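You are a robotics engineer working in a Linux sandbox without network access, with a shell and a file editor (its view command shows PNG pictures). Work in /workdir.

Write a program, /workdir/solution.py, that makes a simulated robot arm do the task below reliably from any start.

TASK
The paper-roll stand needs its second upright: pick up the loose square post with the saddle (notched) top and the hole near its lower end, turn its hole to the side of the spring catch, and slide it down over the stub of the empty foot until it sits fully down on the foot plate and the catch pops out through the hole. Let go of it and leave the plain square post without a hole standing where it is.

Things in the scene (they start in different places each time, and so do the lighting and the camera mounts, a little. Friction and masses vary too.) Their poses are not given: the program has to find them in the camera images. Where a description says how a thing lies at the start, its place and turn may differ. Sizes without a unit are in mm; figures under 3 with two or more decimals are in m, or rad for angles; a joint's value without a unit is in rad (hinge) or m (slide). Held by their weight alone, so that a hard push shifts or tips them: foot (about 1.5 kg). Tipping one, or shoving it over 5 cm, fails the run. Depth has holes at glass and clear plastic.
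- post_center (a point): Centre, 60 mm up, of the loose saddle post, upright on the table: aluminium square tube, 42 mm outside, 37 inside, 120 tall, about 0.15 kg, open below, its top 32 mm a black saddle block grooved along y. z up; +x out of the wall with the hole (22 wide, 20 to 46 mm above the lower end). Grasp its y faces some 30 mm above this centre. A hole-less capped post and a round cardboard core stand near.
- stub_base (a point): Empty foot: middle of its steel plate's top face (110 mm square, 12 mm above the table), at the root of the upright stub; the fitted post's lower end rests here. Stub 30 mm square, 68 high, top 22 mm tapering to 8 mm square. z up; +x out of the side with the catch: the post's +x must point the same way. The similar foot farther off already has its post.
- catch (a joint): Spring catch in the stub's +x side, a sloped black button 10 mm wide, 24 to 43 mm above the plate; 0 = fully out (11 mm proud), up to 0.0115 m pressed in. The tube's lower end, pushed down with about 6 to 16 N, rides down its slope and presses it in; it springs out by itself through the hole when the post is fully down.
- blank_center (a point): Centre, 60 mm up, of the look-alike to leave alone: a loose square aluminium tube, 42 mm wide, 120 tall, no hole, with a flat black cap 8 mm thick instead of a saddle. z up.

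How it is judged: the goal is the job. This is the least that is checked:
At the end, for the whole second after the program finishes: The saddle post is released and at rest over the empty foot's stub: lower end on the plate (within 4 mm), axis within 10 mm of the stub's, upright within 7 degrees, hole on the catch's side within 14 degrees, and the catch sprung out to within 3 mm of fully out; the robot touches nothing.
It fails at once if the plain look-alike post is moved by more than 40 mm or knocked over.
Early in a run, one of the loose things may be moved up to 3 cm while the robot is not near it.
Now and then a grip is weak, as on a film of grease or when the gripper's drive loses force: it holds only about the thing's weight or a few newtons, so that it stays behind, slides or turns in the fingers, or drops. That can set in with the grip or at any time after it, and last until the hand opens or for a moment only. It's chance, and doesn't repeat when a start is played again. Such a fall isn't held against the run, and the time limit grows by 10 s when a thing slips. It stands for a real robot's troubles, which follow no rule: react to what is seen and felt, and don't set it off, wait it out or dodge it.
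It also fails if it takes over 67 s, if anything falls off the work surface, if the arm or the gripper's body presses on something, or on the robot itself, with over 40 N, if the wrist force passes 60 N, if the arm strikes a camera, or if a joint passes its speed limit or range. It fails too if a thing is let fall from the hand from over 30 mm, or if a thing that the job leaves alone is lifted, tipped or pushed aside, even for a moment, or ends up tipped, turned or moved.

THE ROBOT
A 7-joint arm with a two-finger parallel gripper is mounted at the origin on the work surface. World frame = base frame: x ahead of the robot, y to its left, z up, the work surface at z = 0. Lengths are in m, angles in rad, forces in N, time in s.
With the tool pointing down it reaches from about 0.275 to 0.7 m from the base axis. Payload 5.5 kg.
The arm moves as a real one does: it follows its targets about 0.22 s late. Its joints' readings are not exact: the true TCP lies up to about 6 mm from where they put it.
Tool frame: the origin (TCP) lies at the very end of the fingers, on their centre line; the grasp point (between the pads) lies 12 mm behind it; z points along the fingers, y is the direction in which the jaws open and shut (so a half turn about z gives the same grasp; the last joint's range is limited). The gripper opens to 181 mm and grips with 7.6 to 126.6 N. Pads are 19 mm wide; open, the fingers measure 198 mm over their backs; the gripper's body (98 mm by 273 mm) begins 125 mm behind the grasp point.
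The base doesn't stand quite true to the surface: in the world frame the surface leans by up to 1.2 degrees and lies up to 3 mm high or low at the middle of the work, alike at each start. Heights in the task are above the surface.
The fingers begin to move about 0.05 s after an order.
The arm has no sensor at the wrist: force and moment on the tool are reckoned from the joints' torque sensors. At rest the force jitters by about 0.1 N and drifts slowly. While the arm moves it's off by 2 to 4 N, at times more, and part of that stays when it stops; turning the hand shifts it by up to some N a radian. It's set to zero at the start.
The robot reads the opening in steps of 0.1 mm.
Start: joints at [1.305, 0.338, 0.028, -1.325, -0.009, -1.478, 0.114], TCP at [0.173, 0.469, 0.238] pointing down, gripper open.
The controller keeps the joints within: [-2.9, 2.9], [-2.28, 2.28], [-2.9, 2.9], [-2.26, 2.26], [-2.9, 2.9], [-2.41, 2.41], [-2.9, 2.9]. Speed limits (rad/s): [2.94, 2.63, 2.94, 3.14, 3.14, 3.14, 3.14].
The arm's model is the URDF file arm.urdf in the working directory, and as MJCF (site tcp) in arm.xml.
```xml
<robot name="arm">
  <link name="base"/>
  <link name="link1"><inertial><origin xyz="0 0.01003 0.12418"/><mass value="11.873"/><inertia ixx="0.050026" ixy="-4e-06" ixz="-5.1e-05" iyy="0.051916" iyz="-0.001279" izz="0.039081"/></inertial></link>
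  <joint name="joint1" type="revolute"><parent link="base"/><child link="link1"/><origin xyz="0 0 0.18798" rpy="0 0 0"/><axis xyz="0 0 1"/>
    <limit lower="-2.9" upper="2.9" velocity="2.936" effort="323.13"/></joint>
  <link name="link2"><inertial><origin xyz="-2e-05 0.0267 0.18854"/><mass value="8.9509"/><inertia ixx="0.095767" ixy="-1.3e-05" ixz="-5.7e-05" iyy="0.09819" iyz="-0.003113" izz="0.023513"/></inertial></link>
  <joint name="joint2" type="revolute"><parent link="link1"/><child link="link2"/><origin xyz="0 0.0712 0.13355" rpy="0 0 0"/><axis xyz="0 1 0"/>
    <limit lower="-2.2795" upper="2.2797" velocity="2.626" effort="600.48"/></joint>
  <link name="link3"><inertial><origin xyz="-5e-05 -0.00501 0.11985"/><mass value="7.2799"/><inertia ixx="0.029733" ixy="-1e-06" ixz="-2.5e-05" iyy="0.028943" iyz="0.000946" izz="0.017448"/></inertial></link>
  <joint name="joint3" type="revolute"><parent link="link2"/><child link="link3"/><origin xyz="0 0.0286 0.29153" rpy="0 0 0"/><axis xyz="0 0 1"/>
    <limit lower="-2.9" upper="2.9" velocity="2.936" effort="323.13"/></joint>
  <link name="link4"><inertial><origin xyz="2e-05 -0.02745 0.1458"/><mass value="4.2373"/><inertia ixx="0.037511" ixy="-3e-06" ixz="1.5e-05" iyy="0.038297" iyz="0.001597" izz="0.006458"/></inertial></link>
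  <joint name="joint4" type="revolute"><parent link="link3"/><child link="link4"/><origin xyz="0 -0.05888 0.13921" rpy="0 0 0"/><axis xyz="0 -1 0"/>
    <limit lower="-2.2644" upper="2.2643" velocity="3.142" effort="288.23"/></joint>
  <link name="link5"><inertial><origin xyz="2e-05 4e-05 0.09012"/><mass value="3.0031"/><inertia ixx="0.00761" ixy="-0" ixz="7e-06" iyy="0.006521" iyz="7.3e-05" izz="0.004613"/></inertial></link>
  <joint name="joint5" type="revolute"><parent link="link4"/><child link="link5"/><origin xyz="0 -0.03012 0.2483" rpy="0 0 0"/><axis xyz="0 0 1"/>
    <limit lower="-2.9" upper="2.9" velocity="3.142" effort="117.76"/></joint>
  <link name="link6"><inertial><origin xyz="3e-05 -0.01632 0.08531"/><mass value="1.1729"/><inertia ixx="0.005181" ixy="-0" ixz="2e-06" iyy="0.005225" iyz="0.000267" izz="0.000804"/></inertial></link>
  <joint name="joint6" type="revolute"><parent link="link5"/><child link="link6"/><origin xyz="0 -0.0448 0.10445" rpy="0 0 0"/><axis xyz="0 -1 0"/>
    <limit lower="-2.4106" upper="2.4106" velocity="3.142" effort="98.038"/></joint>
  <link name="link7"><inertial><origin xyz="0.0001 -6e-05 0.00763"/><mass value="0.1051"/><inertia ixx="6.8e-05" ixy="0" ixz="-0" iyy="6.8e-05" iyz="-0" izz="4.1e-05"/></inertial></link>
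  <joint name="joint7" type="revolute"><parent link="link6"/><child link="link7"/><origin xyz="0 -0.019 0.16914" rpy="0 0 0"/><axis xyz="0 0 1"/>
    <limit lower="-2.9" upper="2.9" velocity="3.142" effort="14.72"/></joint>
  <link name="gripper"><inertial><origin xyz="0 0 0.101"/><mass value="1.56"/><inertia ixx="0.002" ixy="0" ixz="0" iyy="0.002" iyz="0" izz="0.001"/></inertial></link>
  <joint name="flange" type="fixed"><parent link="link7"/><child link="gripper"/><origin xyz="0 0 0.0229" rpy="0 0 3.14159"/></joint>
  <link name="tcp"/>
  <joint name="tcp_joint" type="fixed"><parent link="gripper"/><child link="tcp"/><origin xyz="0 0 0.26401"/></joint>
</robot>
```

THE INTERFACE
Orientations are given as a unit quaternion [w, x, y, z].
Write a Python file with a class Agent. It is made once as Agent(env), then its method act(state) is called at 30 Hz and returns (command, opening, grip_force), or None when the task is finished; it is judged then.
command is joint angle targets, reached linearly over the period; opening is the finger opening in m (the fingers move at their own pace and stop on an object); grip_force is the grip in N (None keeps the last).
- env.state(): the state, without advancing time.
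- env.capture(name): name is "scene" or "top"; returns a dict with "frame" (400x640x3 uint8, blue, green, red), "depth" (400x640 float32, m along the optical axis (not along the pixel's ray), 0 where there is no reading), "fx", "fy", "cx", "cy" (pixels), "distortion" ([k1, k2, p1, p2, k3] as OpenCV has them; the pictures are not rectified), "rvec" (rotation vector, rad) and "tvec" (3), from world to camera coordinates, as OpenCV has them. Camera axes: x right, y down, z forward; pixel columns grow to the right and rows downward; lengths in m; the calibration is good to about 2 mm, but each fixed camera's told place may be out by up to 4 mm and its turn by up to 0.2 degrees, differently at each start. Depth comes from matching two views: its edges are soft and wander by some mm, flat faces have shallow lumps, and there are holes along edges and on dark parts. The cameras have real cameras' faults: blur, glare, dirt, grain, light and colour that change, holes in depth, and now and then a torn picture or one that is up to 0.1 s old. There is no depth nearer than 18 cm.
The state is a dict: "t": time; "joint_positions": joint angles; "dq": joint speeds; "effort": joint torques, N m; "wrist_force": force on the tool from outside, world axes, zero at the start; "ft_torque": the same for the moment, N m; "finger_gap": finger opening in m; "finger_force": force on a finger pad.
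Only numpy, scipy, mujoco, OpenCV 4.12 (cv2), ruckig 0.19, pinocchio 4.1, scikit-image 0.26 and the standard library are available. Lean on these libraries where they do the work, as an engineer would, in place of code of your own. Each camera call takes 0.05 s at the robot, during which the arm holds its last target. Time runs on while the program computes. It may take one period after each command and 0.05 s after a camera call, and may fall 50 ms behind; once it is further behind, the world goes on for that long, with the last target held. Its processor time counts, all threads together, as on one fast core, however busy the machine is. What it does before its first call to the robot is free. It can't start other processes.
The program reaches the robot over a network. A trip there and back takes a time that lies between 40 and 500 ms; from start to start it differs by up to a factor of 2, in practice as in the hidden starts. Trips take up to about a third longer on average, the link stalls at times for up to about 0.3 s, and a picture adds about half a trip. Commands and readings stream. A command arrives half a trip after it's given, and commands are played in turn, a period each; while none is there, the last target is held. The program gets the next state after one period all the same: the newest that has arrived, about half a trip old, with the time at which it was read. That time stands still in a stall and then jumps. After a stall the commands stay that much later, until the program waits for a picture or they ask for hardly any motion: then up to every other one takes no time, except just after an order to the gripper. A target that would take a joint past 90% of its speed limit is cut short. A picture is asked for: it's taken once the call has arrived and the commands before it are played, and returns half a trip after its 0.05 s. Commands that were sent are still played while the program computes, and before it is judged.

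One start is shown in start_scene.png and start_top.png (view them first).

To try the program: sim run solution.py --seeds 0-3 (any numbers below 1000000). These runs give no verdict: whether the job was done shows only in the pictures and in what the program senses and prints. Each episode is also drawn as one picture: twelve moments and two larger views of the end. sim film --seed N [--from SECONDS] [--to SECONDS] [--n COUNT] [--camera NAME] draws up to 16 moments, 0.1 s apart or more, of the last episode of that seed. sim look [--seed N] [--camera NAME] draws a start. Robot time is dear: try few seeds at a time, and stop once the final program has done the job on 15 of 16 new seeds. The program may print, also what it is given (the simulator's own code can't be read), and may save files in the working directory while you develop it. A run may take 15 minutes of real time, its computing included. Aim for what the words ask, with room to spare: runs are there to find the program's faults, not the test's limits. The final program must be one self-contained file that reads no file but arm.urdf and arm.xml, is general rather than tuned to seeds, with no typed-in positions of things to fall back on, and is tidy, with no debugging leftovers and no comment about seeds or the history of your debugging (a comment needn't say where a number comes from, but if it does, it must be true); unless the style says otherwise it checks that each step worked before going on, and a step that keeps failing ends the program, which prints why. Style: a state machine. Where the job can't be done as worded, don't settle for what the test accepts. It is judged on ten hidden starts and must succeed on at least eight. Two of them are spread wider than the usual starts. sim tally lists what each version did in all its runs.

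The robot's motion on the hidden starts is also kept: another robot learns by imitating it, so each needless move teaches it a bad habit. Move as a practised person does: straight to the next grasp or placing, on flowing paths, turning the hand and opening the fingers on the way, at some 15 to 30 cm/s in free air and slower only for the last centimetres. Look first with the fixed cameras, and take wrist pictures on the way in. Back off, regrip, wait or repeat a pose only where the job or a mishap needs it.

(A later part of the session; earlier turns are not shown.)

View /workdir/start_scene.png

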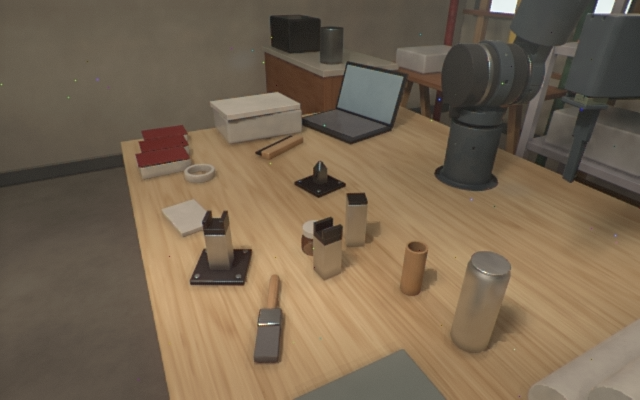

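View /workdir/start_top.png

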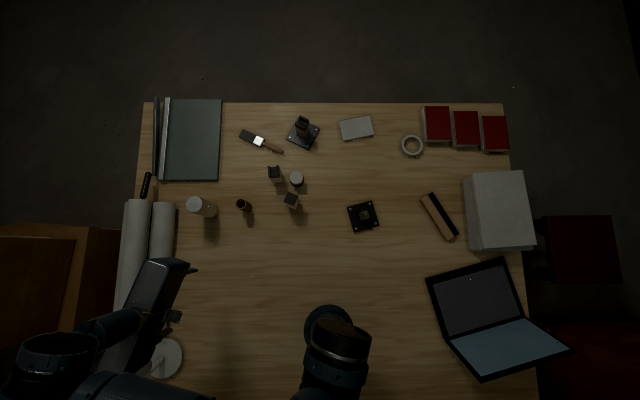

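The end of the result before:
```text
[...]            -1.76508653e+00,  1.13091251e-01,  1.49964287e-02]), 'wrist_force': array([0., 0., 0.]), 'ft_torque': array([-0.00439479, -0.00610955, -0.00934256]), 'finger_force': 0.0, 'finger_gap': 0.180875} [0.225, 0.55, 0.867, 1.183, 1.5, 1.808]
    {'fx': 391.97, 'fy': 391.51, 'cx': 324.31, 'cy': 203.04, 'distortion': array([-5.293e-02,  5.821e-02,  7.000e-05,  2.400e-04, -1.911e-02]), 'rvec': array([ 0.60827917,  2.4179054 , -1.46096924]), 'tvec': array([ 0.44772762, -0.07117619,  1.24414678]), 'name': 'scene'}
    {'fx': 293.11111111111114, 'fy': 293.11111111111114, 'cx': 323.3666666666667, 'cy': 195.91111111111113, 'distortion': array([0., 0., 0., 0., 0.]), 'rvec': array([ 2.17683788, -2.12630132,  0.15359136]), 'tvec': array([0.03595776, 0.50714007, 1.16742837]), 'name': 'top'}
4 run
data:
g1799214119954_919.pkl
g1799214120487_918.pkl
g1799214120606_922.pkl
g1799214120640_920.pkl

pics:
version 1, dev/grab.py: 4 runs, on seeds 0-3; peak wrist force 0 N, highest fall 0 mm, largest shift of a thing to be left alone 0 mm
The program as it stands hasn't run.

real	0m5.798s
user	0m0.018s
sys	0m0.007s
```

```bash
cd /workdir; cat > dev/view.py <<'E'
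import pickle,glob,cv2,numpy as np,sys
fs=sorted(glob.glob('data/g*.pkl'))
for i,f in enumerate(fs):
    d=pickle.load(open(f,'rb'))
    rows=[]
    for c,box in ((d[0],(150,130,450,330)),(d[1],(220,90,430,250))):
        R=cv2.Rodrigues(c['rvec'])[0]; print(c['name'],-R.T@c['tvec'])
        v,u=np.mgrid[:400,:640]
        K=np.array([[c['fx'],0,c['cx']],[0,c['fy'],c['cy']],[0,0,1]])
        n=cv2.undistortPoints(np.stack([u,v],-1).reshape(-1,1,2).astype(float),K,c['distortion']).reshape(400,640,2)
        P=(np.dstack([n,np.ones((400,640))])*c['depth'][...,None]-c['tvec'])@R
        h=cv2.applyColorMap(np.clip((P[...,2]+.02)/.16*255,0,255).astype(np.uint8),cv2.COLORMAP_TURBO); h[c['depth']==0]=0
        x0,y0,x1,y1=box
        fr=(255*(c['frame']/255.)**.6).astype(np.uint8)
        rows.append(np.hstack([cv2.resize(a[y0:y1,x0:x1],(900,int(900*(y1-y0)/(x1-x0))),interpolation=m) for a,m in((fr,cv2.INTER_CUBIC),(h,cv2.INTER_NEAREST))]))
    cv2.imwrite(f'pics/v{i}.png',np.vstack(rows))
E
python dev/view.py; sim look --seed 5; sim look --seed 5 --camera top; sim look --seed 5 --camera x
```

View /workdir/pics/v0.png

View /workdir/pics/v1.png

View /workdir/pics/v2.png

View /workdir/pics/v3.png

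```text
scene [0.93028776 0.78826047 0.51636943]
top [0.34036594 0.05101034 1.22593719]
scene [0.91192173 0.79976393 0.52758508]
top [0.33208318 0.03982646 1.19915   ]
scene [0.9133418  0.77725702 0.49141437]
top [0.31736807 0.04996192 1.22186568]
scene [0.93169719 0.80413535 0.51499687]
top [0.3270845  0.06791407 1.2245536 ]
picture: /workdir/pics/look_1.png
picture: /workdir/pics/look_2.png
refused: cameras: scene, top
```

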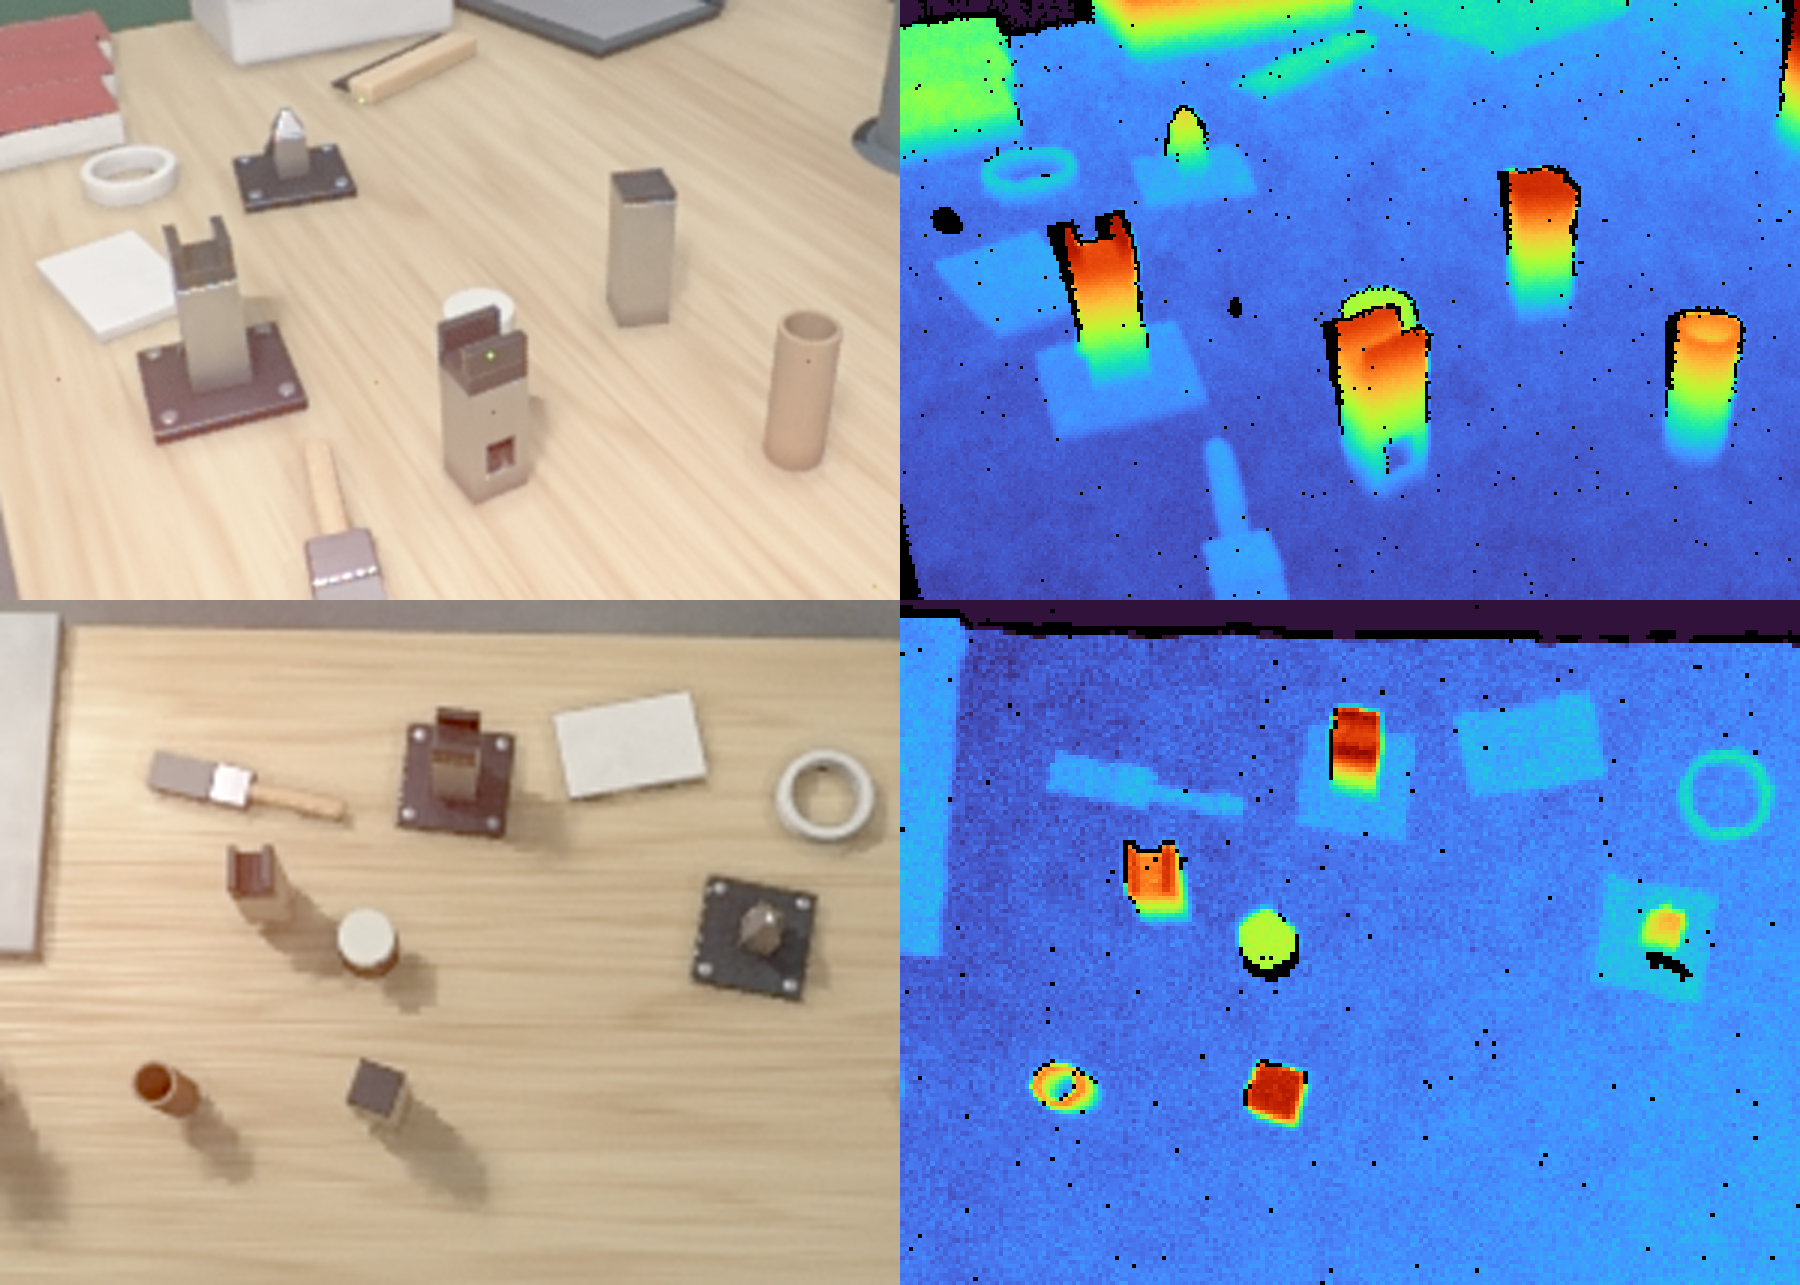

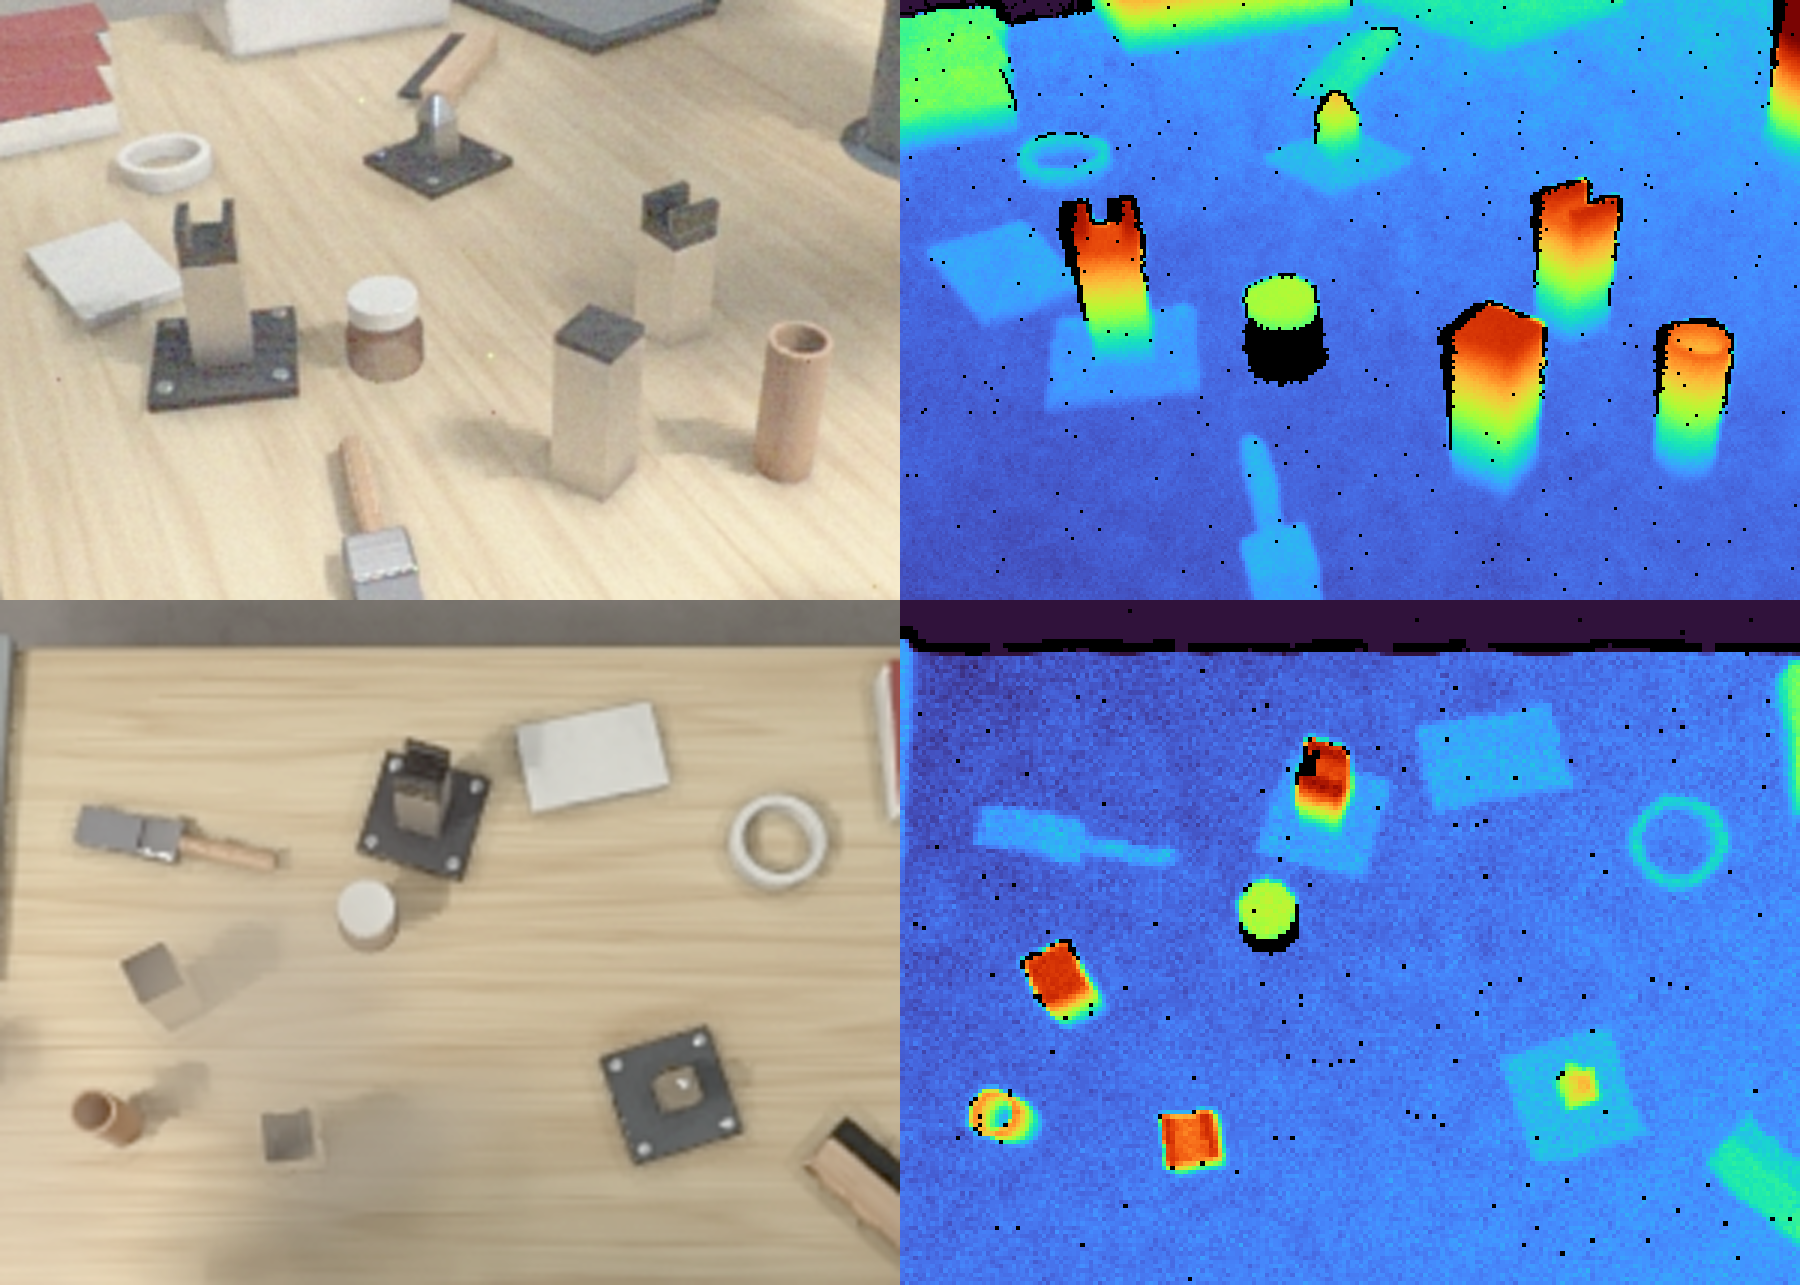

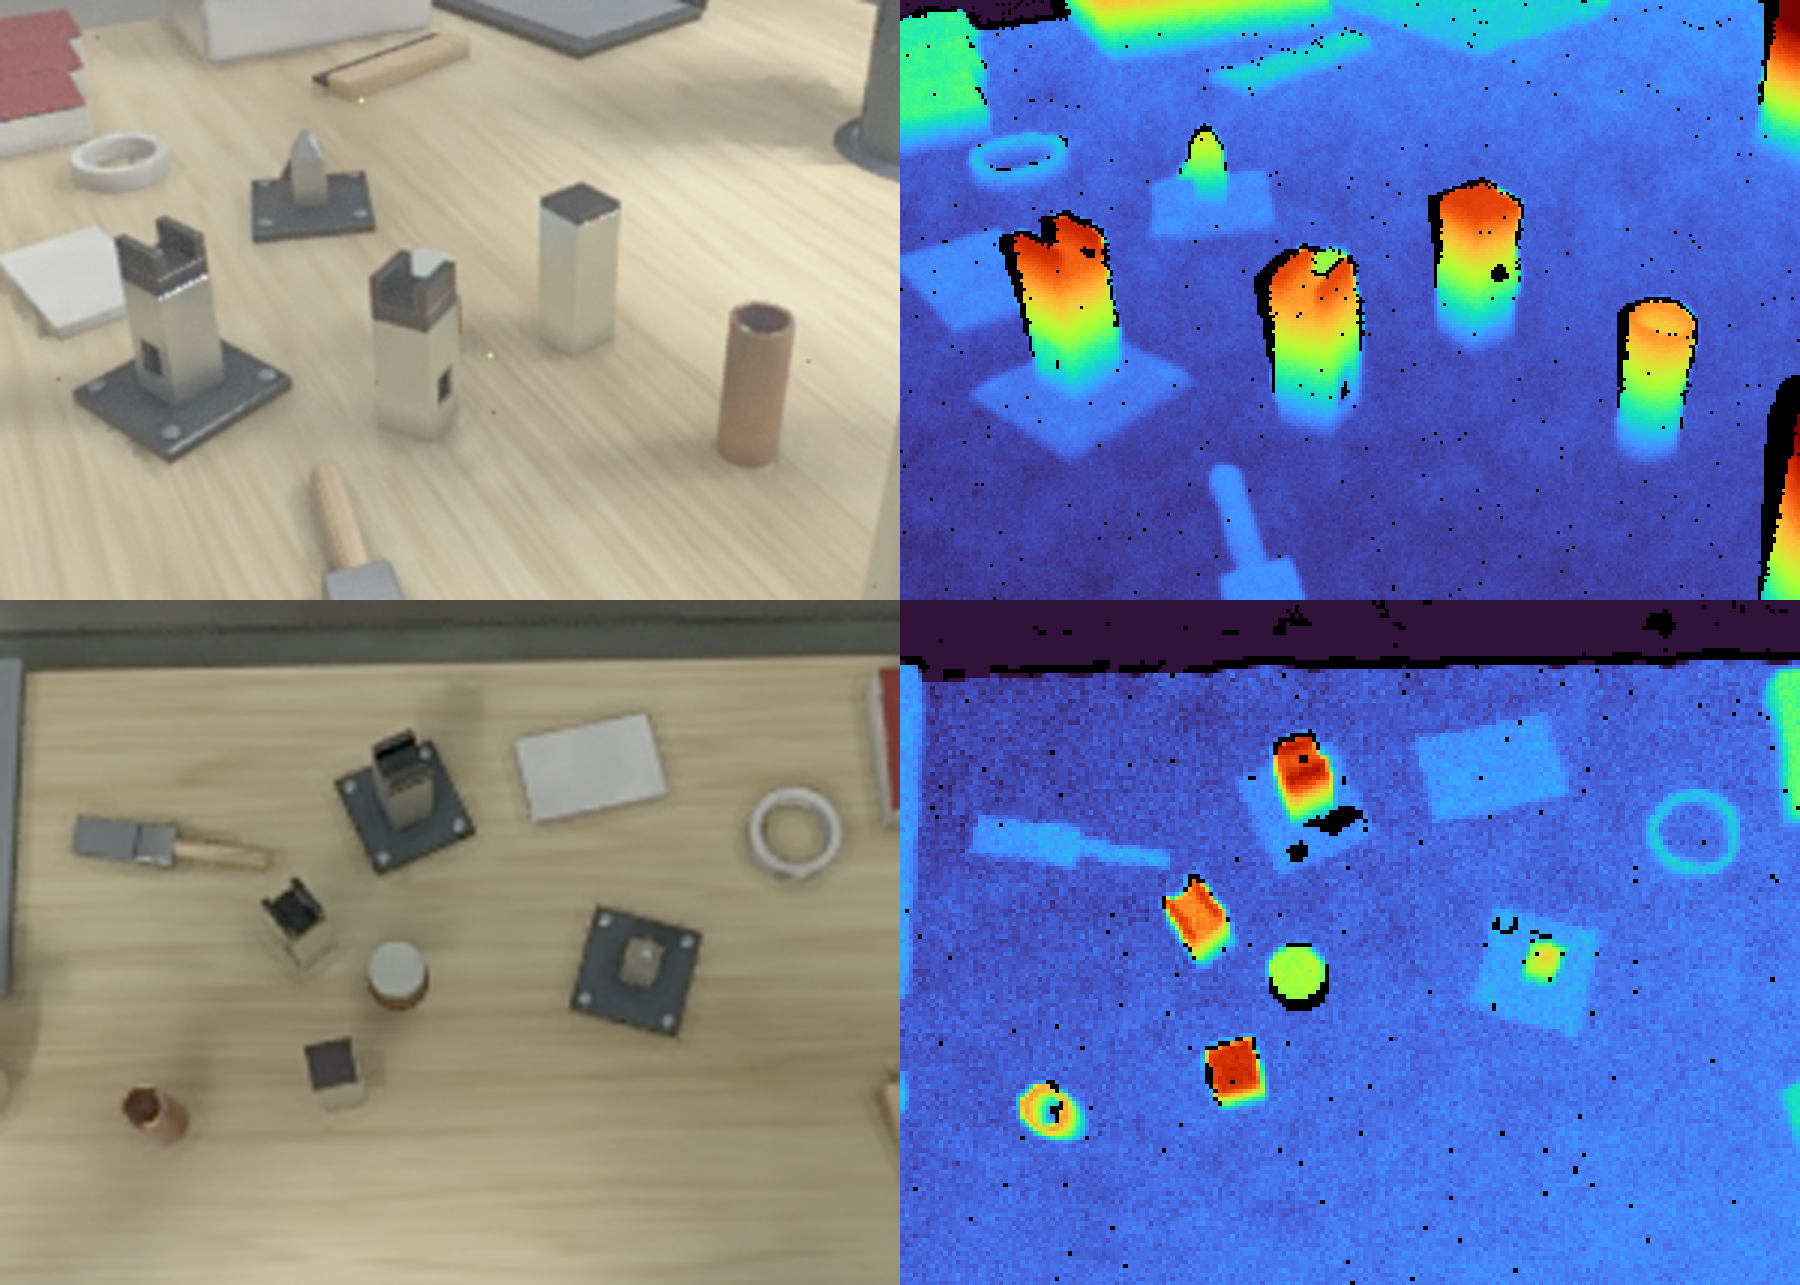

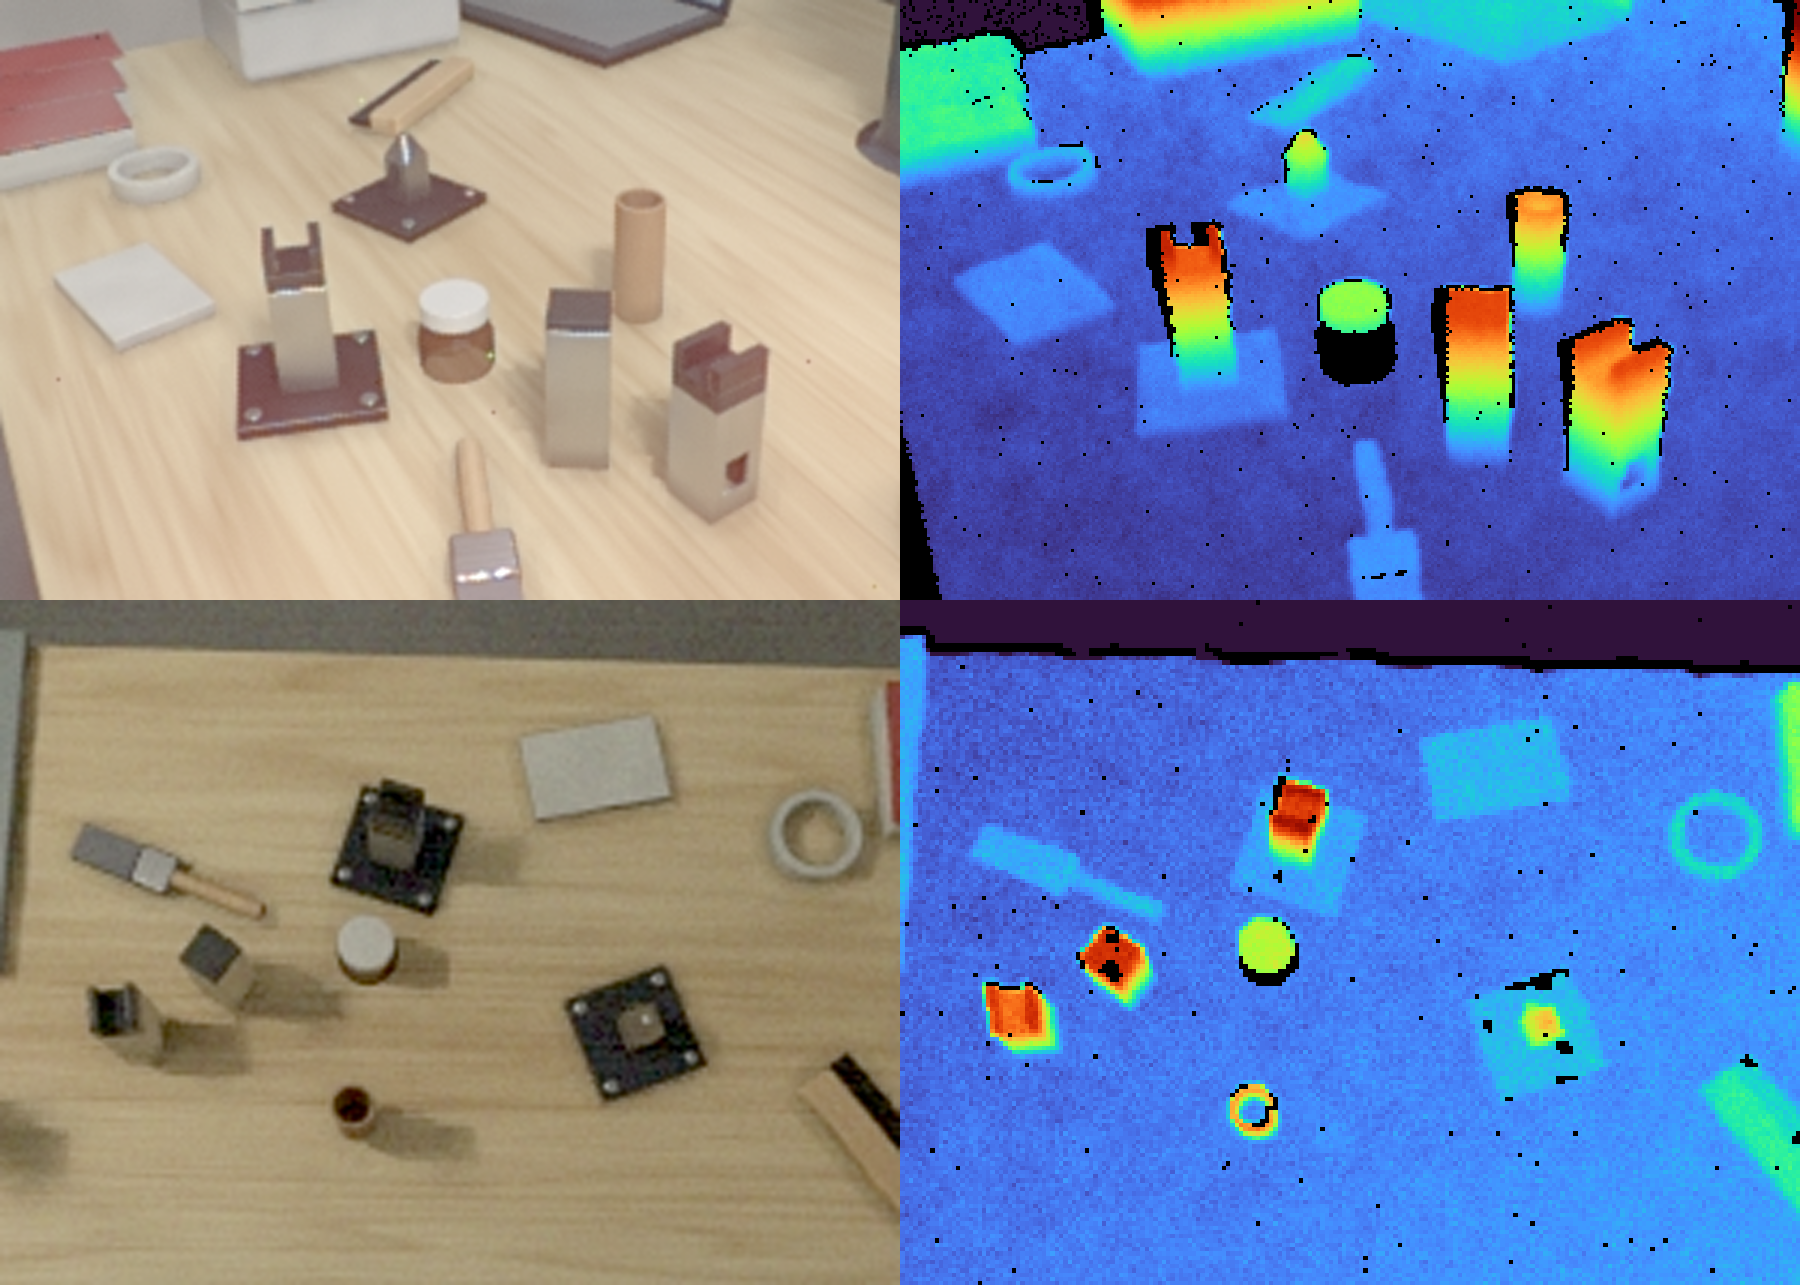

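```bash
cd /workdir; sed -i 's/range(3)/range(2)/; /print(/d' dev/grab.py; sim run dev/grab.py --seeds 4-23 | grep -c ran
cat > dev/common.py <<'E'
import pickle,glob,cv2,numpy as np,sys
fs=sorted(glob.glob('/workdir/data/g*.pkl'))
def load(i): return pickle.load(open(fs[i],'rb'))
E
cat > dev/view2.py <<'E'
from common import *
for k in range(2):
  ims=[]
  for i in range(4+k*10,14+k*10):
    d=load(i); r=[]
    for c,box in ((d[0],(160,130,460,330)),(d[1],(220,100,430,260))):
        x0,y0,x1,y1=box
        fr=(255*(c['frame']/255.)**.7).astype(np.uint8)
        r.append(cv2.resize(fr[y0:y1,x0:x1],(int(380*(x1-x0)/(y1-y0)),380),interpolation=cv2.INTER_CUBIC))
    ims.append(np.hstack(r))
  cv2.imwrite(f'pics/m{k}.png',np.vstack([np.hstack(ims[j:j+2]) for j in range(0,10,2)]))
E
python dev/view2.py
```

View /workdir/pics/m0.png

View /workdir/pics/m1.png

```text
20
```

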